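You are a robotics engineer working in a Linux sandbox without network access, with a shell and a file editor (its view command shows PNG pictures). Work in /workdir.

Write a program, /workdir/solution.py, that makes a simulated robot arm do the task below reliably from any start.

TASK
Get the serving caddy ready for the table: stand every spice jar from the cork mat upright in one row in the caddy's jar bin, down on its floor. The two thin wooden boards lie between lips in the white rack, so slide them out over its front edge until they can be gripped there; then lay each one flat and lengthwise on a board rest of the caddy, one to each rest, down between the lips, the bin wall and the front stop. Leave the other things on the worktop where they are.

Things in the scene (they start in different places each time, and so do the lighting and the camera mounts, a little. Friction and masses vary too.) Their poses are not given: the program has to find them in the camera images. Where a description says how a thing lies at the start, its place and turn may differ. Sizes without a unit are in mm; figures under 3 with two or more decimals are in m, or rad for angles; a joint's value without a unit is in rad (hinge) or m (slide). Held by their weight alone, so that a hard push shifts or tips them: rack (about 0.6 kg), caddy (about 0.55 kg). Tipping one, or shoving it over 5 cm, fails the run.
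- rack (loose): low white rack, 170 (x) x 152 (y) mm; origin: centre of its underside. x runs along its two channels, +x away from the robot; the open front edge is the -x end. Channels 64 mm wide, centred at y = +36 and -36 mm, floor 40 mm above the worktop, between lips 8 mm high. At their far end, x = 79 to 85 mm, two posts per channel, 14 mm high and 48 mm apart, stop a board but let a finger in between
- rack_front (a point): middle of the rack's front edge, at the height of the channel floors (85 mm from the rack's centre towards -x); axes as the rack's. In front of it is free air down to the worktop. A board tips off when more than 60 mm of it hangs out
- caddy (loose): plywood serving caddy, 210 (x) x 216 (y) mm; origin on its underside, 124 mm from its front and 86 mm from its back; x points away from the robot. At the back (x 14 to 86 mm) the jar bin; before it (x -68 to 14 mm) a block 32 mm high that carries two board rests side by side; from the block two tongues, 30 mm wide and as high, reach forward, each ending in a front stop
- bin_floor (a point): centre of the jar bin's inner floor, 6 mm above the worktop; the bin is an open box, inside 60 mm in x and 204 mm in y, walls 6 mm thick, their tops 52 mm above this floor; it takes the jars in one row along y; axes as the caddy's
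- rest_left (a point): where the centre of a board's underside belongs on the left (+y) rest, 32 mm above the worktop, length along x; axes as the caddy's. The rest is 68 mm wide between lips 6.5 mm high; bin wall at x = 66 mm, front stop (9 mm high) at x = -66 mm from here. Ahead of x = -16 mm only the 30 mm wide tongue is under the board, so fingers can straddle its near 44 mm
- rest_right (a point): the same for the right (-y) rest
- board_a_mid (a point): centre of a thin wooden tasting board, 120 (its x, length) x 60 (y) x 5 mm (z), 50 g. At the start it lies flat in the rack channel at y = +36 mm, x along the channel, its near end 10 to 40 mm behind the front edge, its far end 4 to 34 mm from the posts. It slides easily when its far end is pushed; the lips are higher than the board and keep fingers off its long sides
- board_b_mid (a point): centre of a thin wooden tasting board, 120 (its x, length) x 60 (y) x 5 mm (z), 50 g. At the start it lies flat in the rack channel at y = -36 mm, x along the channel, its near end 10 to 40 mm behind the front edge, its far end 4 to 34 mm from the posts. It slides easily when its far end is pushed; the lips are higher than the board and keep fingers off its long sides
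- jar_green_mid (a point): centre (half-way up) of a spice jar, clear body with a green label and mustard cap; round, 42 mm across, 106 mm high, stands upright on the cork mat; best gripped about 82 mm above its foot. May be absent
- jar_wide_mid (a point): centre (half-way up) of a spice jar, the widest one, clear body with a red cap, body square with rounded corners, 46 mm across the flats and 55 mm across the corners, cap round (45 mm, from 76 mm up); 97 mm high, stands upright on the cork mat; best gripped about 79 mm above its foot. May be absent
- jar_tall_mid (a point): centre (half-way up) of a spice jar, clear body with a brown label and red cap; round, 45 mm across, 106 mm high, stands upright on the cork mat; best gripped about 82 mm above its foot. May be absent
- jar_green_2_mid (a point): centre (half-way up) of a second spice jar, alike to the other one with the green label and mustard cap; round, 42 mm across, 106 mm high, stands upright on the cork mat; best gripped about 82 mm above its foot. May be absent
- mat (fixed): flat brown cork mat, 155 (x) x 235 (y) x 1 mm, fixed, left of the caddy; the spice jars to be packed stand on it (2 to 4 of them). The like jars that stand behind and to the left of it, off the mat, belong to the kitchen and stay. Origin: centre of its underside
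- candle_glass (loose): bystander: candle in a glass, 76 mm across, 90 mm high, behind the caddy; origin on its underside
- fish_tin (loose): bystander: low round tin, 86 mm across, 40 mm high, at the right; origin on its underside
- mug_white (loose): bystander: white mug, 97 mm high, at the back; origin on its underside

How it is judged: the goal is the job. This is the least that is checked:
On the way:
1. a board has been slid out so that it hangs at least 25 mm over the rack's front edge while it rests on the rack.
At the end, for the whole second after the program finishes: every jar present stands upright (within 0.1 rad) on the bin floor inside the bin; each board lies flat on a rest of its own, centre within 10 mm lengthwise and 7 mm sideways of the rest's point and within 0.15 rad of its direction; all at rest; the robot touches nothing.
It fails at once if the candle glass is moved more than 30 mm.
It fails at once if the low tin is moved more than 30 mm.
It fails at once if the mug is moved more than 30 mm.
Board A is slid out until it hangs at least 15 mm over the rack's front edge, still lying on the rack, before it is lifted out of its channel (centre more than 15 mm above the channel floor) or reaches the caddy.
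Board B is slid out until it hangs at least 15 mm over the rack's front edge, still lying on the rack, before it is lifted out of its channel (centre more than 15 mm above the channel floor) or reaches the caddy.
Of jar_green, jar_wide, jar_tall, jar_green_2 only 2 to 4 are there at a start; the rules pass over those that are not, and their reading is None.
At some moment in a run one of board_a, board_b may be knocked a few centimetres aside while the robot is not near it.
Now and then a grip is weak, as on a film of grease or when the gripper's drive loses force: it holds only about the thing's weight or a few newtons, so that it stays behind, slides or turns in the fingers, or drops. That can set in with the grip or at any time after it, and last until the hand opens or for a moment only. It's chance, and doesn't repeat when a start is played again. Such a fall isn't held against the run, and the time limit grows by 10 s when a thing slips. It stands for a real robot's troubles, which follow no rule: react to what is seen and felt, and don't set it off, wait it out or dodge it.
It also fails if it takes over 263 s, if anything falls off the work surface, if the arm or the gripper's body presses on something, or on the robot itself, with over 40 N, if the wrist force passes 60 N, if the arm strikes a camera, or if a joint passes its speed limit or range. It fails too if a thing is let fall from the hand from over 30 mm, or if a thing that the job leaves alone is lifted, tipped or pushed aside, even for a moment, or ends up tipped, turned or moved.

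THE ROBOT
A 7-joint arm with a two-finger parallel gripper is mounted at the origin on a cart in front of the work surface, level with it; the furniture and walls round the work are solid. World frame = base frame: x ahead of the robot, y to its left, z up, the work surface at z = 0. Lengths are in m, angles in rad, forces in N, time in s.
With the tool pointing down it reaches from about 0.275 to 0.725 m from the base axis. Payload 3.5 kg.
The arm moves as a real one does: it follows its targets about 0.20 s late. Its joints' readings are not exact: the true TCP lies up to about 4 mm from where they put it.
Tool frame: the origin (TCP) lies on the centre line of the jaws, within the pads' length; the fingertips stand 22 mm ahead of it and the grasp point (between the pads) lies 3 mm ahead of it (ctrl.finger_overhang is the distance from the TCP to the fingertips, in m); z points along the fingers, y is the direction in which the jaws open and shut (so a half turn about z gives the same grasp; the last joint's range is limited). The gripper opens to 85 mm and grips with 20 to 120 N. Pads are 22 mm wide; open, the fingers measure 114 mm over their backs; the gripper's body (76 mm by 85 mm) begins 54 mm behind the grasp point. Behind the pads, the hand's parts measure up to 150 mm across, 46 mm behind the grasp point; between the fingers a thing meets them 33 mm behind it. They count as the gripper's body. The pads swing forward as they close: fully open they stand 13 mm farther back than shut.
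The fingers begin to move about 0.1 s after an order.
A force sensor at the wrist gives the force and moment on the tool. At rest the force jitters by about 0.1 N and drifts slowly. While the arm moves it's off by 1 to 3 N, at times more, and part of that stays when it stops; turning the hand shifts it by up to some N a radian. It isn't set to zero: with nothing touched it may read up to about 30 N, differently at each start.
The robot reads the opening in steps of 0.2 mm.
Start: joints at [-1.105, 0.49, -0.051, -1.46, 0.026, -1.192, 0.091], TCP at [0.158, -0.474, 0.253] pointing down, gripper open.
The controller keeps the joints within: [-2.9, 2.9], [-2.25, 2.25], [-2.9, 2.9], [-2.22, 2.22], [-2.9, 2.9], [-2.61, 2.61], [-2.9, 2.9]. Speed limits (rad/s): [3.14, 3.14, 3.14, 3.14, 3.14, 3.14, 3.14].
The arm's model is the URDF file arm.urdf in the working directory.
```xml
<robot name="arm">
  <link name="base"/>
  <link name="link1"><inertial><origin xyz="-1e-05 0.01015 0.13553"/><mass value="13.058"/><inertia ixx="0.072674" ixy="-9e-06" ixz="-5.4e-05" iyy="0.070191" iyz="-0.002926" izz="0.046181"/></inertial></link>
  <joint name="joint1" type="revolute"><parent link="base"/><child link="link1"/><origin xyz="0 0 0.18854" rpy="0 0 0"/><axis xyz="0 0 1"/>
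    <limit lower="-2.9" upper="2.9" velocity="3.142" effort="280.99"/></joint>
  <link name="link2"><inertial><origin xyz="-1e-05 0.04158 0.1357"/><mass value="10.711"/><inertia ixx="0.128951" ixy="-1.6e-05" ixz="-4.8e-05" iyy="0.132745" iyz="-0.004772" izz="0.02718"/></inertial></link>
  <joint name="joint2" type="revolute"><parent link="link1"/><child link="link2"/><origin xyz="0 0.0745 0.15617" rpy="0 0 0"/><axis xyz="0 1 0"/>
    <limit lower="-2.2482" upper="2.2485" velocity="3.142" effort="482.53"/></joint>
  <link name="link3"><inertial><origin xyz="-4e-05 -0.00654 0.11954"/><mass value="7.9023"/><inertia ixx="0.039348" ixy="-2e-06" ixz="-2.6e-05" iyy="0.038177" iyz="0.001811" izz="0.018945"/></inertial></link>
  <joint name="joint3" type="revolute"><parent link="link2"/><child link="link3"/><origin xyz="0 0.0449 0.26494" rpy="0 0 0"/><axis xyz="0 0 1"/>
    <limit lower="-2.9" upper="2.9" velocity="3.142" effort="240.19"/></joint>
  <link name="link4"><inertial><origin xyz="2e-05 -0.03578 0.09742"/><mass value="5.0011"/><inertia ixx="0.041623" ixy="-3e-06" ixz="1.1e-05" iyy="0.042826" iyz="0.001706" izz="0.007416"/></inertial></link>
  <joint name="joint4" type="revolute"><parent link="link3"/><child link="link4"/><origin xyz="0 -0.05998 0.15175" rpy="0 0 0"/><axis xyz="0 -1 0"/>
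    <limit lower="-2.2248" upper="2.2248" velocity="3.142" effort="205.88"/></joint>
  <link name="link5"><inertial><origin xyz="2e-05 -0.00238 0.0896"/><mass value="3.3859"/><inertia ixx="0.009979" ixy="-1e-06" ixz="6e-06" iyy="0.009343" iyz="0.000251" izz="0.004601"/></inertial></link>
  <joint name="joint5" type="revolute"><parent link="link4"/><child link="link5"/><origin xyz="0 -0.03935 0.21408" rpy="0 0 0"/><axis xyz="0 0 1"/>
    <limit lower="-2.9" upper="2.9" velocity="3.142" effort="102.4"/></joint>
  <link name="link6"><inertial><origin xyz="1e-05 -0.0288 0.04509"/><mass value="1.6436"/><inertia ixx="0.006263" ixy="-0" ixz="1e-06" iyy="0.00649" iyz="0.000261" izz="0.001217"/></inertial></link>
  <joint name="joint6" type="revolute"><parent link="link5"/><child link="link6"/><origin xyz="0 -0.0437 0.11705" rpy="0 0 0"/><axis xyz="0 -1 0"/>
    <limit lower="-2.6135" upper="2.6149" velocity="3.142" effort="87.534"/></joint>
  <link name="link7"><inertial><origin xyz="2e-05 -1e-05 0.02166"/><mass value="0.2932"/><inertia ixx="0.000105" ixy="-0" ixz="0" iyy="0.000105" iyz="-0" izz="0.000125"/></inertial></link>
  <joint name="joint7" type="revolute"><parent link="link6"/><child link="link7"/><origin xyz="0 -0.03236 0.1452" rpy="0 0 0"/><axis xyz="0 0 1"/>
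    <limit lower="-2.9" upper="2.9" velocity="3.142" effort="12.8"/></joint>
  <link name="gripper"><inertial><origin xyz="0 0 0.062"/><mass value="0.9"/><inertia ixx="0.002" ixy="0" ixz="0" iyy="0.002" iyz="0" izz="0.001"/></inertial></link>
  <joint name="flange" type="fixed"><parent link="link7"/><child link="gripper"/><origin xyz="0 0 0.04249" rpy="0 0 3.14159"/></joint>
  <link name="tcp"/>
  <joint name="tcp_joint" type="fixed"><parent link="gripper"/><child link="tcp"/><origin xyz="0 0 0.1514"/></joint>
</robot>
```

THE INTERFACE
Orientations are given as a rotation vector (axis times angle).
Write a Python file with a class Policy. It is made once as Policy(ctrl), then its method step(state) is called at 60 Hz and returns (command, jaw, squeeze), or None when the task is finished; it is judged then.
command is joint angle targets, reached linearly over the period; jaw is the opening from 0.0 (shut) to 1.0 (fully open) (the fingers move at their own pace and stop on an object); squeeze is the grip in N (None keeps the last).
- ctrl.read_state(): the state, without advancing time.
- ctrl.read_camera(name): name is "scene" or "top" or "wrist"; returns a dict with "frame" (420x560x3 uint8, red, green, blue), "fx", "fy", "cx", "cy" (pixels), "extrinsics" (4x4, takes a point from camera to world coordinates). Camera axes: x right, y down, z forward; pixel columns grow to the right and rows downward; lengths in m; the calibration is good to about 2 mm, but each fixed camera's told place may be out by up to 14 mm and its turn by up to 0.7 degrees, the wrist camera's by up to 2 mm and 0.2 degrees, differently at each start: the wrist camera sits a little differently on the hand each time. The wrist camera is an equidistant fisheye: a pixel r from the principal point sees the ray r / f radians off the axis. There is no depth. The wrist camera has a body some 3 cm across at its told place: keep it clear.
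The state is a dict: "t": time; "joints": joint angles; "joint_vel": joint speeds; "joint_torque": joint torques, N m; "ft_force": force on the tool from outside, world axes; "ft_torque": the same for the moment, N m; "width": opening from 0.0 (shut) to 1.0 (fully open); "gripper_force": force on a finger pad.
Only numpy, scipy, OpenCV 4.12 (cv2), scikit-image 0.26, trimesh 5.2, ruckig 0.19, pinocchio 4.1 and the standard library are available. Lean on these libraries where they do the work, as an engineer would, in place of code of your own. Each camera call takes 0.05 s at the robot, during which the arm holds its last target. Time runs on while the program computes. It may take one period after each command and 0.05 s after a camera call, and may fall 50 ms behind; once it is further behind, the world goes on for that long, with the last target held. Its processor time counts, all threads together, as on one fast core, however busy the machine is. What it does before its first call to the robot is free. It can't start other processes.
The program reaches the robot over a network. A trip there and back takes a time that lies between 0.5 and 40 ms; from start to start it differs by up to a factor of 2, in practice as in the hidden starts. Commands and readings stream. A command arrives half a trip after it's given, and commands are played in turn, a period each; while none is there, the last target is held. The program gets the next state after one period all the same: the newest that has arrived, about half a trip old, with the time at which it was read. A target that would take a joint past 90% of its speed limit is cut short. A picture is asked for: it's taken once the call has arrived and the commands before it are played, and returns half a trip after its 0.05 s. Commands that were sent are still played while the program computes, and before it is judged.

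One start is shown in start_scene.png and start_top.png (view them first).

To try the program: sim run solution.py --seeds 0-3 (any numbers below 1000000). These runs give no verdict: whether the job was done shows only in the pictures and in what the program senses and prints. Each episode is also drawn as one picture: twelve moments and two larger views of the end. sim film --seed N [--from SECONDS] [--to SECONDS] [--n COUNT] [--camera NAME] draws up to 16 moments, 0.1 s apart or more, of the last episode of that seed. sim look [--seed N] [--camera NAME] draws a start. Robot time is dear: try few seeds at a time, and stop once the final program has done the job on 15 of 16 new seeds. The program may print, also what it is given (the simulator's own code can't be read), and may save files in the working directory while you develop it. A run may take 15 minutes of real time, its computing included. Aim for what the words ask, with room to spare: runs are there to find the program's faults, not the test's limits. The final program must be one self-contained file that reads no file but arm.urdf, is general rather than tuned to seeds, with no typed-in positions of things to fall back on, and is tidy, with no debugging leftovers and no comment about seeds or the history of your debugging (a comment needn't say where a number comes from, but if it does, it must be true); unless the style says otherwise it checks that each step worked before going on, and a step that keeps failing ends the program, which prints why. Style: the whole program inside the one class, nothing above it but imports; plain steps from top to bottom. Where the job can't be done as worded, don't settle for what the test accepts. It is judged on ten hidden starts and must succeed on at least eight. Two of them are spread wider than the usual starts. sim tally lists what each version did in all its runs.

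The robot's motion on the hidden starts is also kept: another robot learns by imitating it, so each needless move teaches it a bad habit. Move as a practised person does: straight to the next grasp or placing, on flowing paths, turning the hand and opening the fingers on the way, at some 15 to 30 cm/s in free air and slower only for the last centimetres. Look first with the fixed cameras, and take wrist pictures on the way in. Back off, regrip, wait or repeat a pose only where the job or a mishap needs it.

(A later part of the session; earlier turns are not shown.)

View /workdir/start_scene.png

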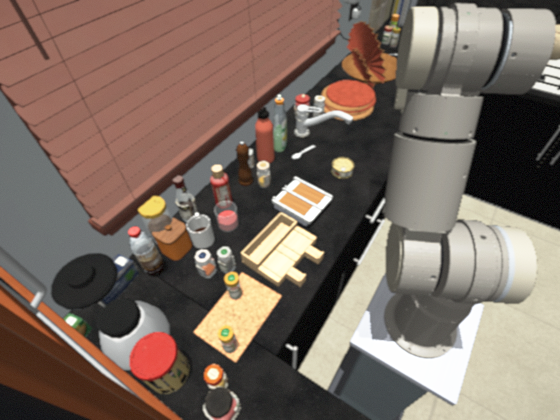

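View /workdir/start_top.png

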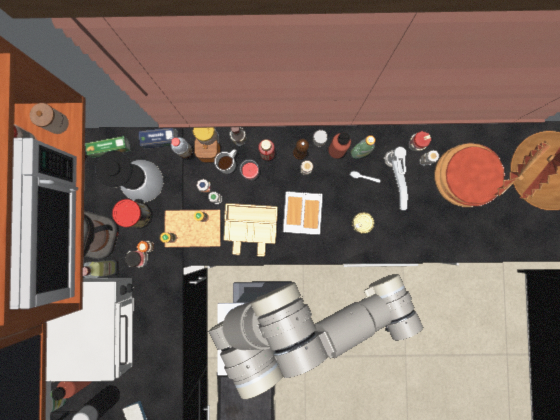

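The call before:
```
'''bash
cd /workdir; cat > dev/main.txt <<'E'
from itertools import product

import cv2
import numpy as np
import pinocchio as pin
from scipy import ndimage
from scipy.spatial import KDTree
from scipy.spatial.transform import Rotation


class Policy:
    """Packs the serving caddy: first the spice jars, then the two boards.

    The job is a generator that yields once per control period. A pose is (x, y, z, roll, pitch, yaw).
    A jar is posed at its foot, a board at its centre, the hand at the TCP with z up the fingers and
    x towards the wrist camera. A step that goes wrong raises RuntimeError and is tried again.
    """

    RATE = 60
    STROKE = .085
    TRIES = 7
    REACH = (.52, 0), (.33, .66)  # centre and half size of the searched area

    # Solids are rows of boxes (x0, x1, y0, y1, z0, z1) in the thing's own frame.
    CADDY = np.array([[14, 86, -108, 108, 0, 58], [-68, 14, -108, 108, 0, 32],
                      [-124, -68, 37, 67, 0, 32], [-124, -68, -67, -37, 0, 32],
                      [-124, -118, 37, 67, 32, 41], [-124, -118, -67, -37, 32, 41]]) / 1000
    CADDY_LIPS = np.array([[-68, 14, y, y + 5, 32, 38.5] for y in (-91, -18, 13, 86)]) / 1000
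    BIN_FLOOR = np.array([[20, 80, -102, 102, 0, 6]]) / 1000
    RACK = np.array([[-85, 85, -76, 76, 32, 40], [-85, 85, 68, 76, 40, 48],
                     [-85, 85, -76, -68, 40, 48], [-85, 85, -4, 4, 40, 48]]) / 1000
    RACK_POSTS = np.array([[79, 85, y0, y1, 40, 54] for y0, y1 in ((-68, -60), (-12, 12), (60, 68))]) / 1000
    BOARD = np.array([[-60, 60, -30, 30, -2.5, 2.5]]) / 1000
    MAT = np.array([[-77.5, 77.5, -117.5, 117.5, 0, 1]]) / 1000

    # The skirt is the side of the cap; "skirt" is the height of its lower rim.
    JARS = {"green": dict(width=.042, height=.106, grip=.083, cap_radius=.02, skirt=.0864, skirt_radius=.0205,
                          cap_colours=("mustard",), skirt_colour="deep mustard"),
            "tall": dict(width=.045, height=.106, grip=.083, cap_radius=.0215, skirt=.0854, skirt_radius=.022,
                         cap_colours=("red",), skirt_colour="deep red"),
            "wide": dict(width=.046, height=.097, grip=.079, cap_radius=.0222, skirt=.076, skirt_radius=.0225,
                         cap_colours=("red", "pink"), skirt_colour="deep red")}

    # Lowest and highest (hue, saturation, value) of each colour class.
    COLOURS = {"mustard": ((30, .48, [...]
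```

View /workdir/pics/a.png

```text
seed 2: ran (53.28 s, 0.23 s of it while the program computed)
  peaks (forces smoothed over 0.04 s; joint_speed as a share of its limit): {'wrist_N': 19.64, 'joint_speed': 0.49}
    The caddy is ready.
seed 2 drawn, picture: /workdir/pics/film_27_2.png
1 run
0.00 #-1 fit calibrate_wrist run [-0.0018  0.0007 -0.0004 -0.     -0.     -0.    ] d [-0.0018  0.0007 -0.0004 -0.    ] share 0.99 3ms
0.00 #0 fit fit_solid <genexpr> [ 0.531  -0.002   0.     -0.      0.     -0.1854] d [-0.001   0.002   0.     -0.0054] share 0.99 15ms
0.00 #0 fit fit_solid <genexpr> [ 0.5181 -0.3733  0.     -0.     -0.     -0.1637] d [ 0.0021 -0.0013  0.      0.0163] share 1.00 16ms
2.73 #1 fit fit_solid measure [ 0.5156 -0.0082 -0.0001 -0.      0.     -0.1739] d [-0.0155 -0.0061 -0.0001  0.0115] share 0.93 51ms
2.73 #1 in_bin False [-0.1601  0.29   -0.0059]
3.73 #2 fit fit_jar see_jar [0.4421 0.2208 0.0005 0.     0.     0.    ] d [ 0.0016 -0.0011  0.0005  0.    ] share 1.00 8ms
4.79 #2 grip tall jar 0.0438 [ 0.0002 -0.     -0.0871 -0.     -0.      0.    ]
6.92 #3 fit fit_jar see_load [ 0.0016  0.0002 -0.0865 -0.     -0.0055 -0.    ] d [ 0.0014  0.0002  0.0006 -0.    ] share 0.98 63ms
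6.92 #3 fit fit_jar see_load [ 0.0012  0.0003 -0.0861 -0.     -0.     -0.    ] d [ 0.0002  0.      0.0004 -0.    ] share 1.00 4ms
6.92 #3 fit fit_solid measure [ 0.5153 -0.0095  0.0005 -0.      0.     -0.1735] d [-0.0003 -0.0013  0.0006  0.0004] share 0.95 28ms
8.32 #3 touch True 0.0002 0.003
8.96 #4 fit fit_jar see_jar [ 0.5528 -0.0903  0.007  -0.      0.     -0.    ] d [ 0.0009 -0.0016  0.0005 -0.    ] share 0.99 11ms
8.96 #4 in_bin True [0.0008 0.0006 0.0005]
8.96 #4 in_bin False [-0.2014  0.1516 -0.0065]
10.39 #5 fit fit_jar see_jar [0.3922 0.1444 0.0002 0.     0.     0.    ] d [-0.0004  0.0025  0.0002  0.    ] share 0.95 8ms
11.71 #5 grip wide jar 0.0449 [ 0.0001 -0.     -0.0829 -0.     -0.      0.    ]
13.57 #6 fit fit_jar see_load [ 0.0016  0.0003 -0.0829 -0.     -0.0082 -0.    ] d [ 0.0015  0.0003  0.     -0.    ] share 0.97 54ms
13.57 #6 fit fit_jar see_load [ 0.0009  0.0003 -0.0827  0.     -0.      0.    ] d [0.0001 0.     0.0002 0.    ] share 0.97 3ms
13.57 #6 fit fit_solid measure [ 0.5156 -0.0094  0.0004 -0.      0.     -0.1727] d [ 0.0003  0.0001 -0.0001  0.0008] share 0.84 19ms
14.97 #6 touch True 0.0001 0.003
15.62 #7 fit fit_jar see_jar [ 0.5621 -0.0402  0.0068 -0.     -0.      0.    ] d [0.001  0.0039 0.0004 0.    ] share 0.90 4ms
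15.62 #7 in_bin True [0.001  0.0001 0.0004]
15.62 #7 in_bin False [-0.1732  0.265  -0.0064]
17.32 #8 fit fit_jar see_jar [ 0.4434  0.2961  0.0004 -0.      0.      0.    ] d [-0.0012  0.0022  0.0004  0.    ] share 0.77 11ms
18.38 #8 grip green jar 0.0407 [ 0.0003 -0.     -0.0871 -0.     -0.     -0.    ]
20.47 #9 fit fit_jar see_load [ 0.0034  0.0004 -0.0872 -0.     -0.0255 -0.    ] d [ 0.0031  0.0004 -0.0001 -0.    ] share 0.90 63ms
20.47 #9 fit fit_jar see_load [ 0.0015  0.0005 -0.0855  0.     -0.     -0.    ] d [ 0.0008  0.0001  0.0017 -0.    ] share 0.97 4ms
20.47 #9 fit fit_solid measure [ 0.5157 -0.0098  0.0004 -0.      0.     -0.1714] d [ 0.0001 -0.0004 -0.      0.0013] share 0.89 31ms
21.90 #9 touch True 0.0001 0.003
22.53 #10 fit fit_jar see_jar [ 0.5707  0.0094  0.0074 -0.      0.     -0.    ] d [-0.0009 -0.0033  0.001  -0.    ] share 0.97 7ms
22.53 #10 in_bin True [0.001  0.0009 0.001 ]
22.53 #10 in_bin False [-0.1429  0.3144 -0.0064]
24.33 #11 fit fit_jar see_jar [ 0.4905  0.3845  0.0014  0.      0.     -0.    ] d [ 0.002   0.0026  0.0014 -0.    ] share 0.87 16ms
25.40 #11 grip green jar 0.0407 [ 0.0003 -0.     -0.0872 -0.     -0.      0.    ]
27.55 #12 fit fit_jar see_load [ 0.0032  0.0003 -0.0884 -0.     -0.0279 -0.    ] d [ 0.003   0.0003 -0.0012 -0.    ] share 0.97 56ms
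27.55 #12 fit fit_jar see_load [ 0.0008  0.0004 -0.0872 -0.     -0.     -0.    ] d [ 0.0005  0.0002  0.0012 -0.    ] share 0.97 8ms
27.55 #12 fit fit_solid measure [ 0.5158 -0.01    0.0005 -0.      0.     -0.1721] d [ 0.0002 -0.0001  0.0001 -0.0006] share 0.95 28ms
28.96 #12 touch True 0.0008 0.003
29.59 #13 fit fit_jar see_jar [ 0.5791  0.056   0.0069 -0.      0.      0.    ] d [ 0.0012 -0.0016  0.0004  0.    ] share 0.95 11ms
29.59 #13 in_bin True [0.0011 0.0006 0.0004]
29.59 #13 on_rest False [ 0.0499 -0.3303  0.042   0.     -0.      0.0083]
31.36 #14 fit fit_solid measure [ 0.5067 -0.3764  0.002  -0.      0.     -0.1522] d [0.004  0.003  0.002  0.0115] share 0.95 43ms
31.36 #14 fit fit_board see_board [ 0.5056 -0.3385  0.0445 -0.0042 -0.0007 -0.1481] d [-0.0029  0.0054  0.002   0.0157] share 0.99 31ms
32.88 #14 touch True -0.0022 0.003
35.52 #15 fit fit_solid measure [ 0.5053 -0.3738  0.0012 -0.      0.     -0.1478] d [-0.0014  0.0026 -0.0008  0.0043] share 0.84 31ms
35.52 #15 fit fit_board see_board [ 0.4426 -0.3306  0.0423  0.0004 -0.0054 -0.1566] d [-0.0005 -0.0017 -0.0023 -0.0085] share 0.98 47ms
36.48 #15 grip first board 0.0585 [ 0.0397  0.     -0.0082  0.      0.     -0.    ]
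36.83 #16 fit fit_board see_load [ 0.0401  0.0006 -0.0084  0.0013 -0.0274  0.0043] d [ 0.0003  0.0006 -0.0002  0.0043] share 0.92 39ms
38.81 #17 fit fit_board see_load [ 0.0407  0.0004 -0.0103 -0.0006  0.0226  0.0058] d [ 0.001   0.0004 -0.0021  0.0058] share 0.94 44ms
38.81 #17 fit fit_solid measure [ 0.5174 -0.0076  0.0005 -0.      0.     -0.1725] d [ 0.0015  0.0024  0.0001 -0.0004] share 0.99 23ms
39.69 #17 touch True -0.0002 0.003
40.29 #18 fit fit_board see_board [ 0.476   0.053   0.0343 -0.0006 -0.0014 -0.1705] d [ 0.0009  0.0004 -0.0008  0.002 ] share 0.90 16ms
40.29 #18 on_rest True [-0.0512  0.0525  0.0337  0.     -0.      0.002 ]
40.29 #18 on_rest False [ 0.0496 -0.4049  0.042   0.     -0.      0.0087]
42.37 #19 fit fit_solid measure [ 0.506  -0.3758  0.0018 -0.      0.     -0.1515] d [ 0.0007 -0.002   0.0006 -0.0037] share 0.77 51ms
42.37 #19 fit fit_board see_board [ 0.4904 -0.4084  0.0441 -0.004  -0.0005 -0.1547] d [-0.0064  0.0065  0.0016  0.009 ] share 0.99 39ms
43.83 #19 touch True -0.002 0.003
46.42 #20 fit fit_solid measure [ 0.505  -0.3753  0.0025 -0.      0.     -0.1525] d [-0.001   0.0005  0.0007 -0.0011] share 0.72 39ms
46.42 #20 fit fit_board see_board [ 0.4312 -0.4012  0.0423  0.0009 -0.0052 -0.1544] d [-0.0004 -0.0017 -0.0018  0.0003] share 0.99 51ms
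47.35 #20 grip second board 0.0585 [ 0.0398  0.     -0.0083  0.      0.      0.    ]
47.70 #21 fit fit_board see_load [ 0.0401  0.0003 -0.0085  0.0013 -0.0303  0.0033] d [ 0.0003  0.0003 -0.0003  0.0033] share 0.92 40ms
49.58 #22 fit fit_board see_load [ 0.0407  0.0005 -0.0104 -0.0003  0.0185  0.0069] d [ 0.0009  0.0005 -0.0021  0.0069] share 0.98 35ms
49.58 #22 fit fit_solid measure [ 0.5169 -0.0069 -0.     -0.      0.     -0.1714] d [-0.0004  0.0007 -0.0006  0.001 ] share 0.99 19ms
50.42 #22 touch True 0.0004 0.003
51.02 #23 fit fit_board see_board [ 0.4573 -0.0489  0.0341  0.0001 -0.0002 -0.1671] d [ 0.0005  0.0004 -0.0004  0.0043] share 0.94 11ms
51.02 #23 on_rest True [-0.0516 -0.0516  0.0341  0.     -0.      0.0043]
51.92 #24 fit fit_jar see_jar [ 0.5544 -0.0881  0.0074  0.     -0.     -0.    ] d [-0.0004  0.0002  0.0004 -0.    ] share 0.99 11ms
51.92 #24 in_bin True [0.0007 0.     0.0014]
51.92 #24 fit fit_jar see_jar [ 0.5632 -0.0381  0.0074  0.     -0.      0.    ] d [0.0011 0.0001 0.0006 0.    ] share 0.89 7ms
51.92 #24 in_bin True [ 0.0009 -0.0005  0.0014]
51.92 #24 fit fit_jar see_jar [ 0.5719  0.0117  0.007   0.     -0.      0.    ] d [-0.0008  0.0003 -0.0004  0.    ] share 1.00 7ms
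51.92 #24 in_bin True [0.001  0.0003 0.001 ]
51.92 #24 fit fit_jar see_jar [ 0.5801  0.0577  0.0069 -0.      0.     -0.    ] d [ 0.0009 -0.0003  0.     -0.    ] share 0.90 8ms
51.92 #24 in_bin True [ 0.0012 -0.0008  0.0009]
51.92 #24 fit fit_board see_board [ 0.4757  0.0533  0.0336  0.0013 -0.0019 -0.175 ] d [-0.0002  0.0004 -0.0007 -0.0046] share 0.88 11ms
51.92 #24 on_rest True [-0.0509  0.0523  0.0336  0.     -0.     -0.0036]
51.92 #24 fit fit_board see_board [ 0.4572 -0.0495  0.0332  0.0029 -0.0008 -0.1669] d [-0.0001 -0.0007 -0.0009  0.0002] share 0.99 12ms
51.92 #24 on_rest True [-0.0516 -0.0522  0.0332  0.     -0.      0.0045]

real	2m8.548s
user	0m0.055s
sys	0m0.012s
```

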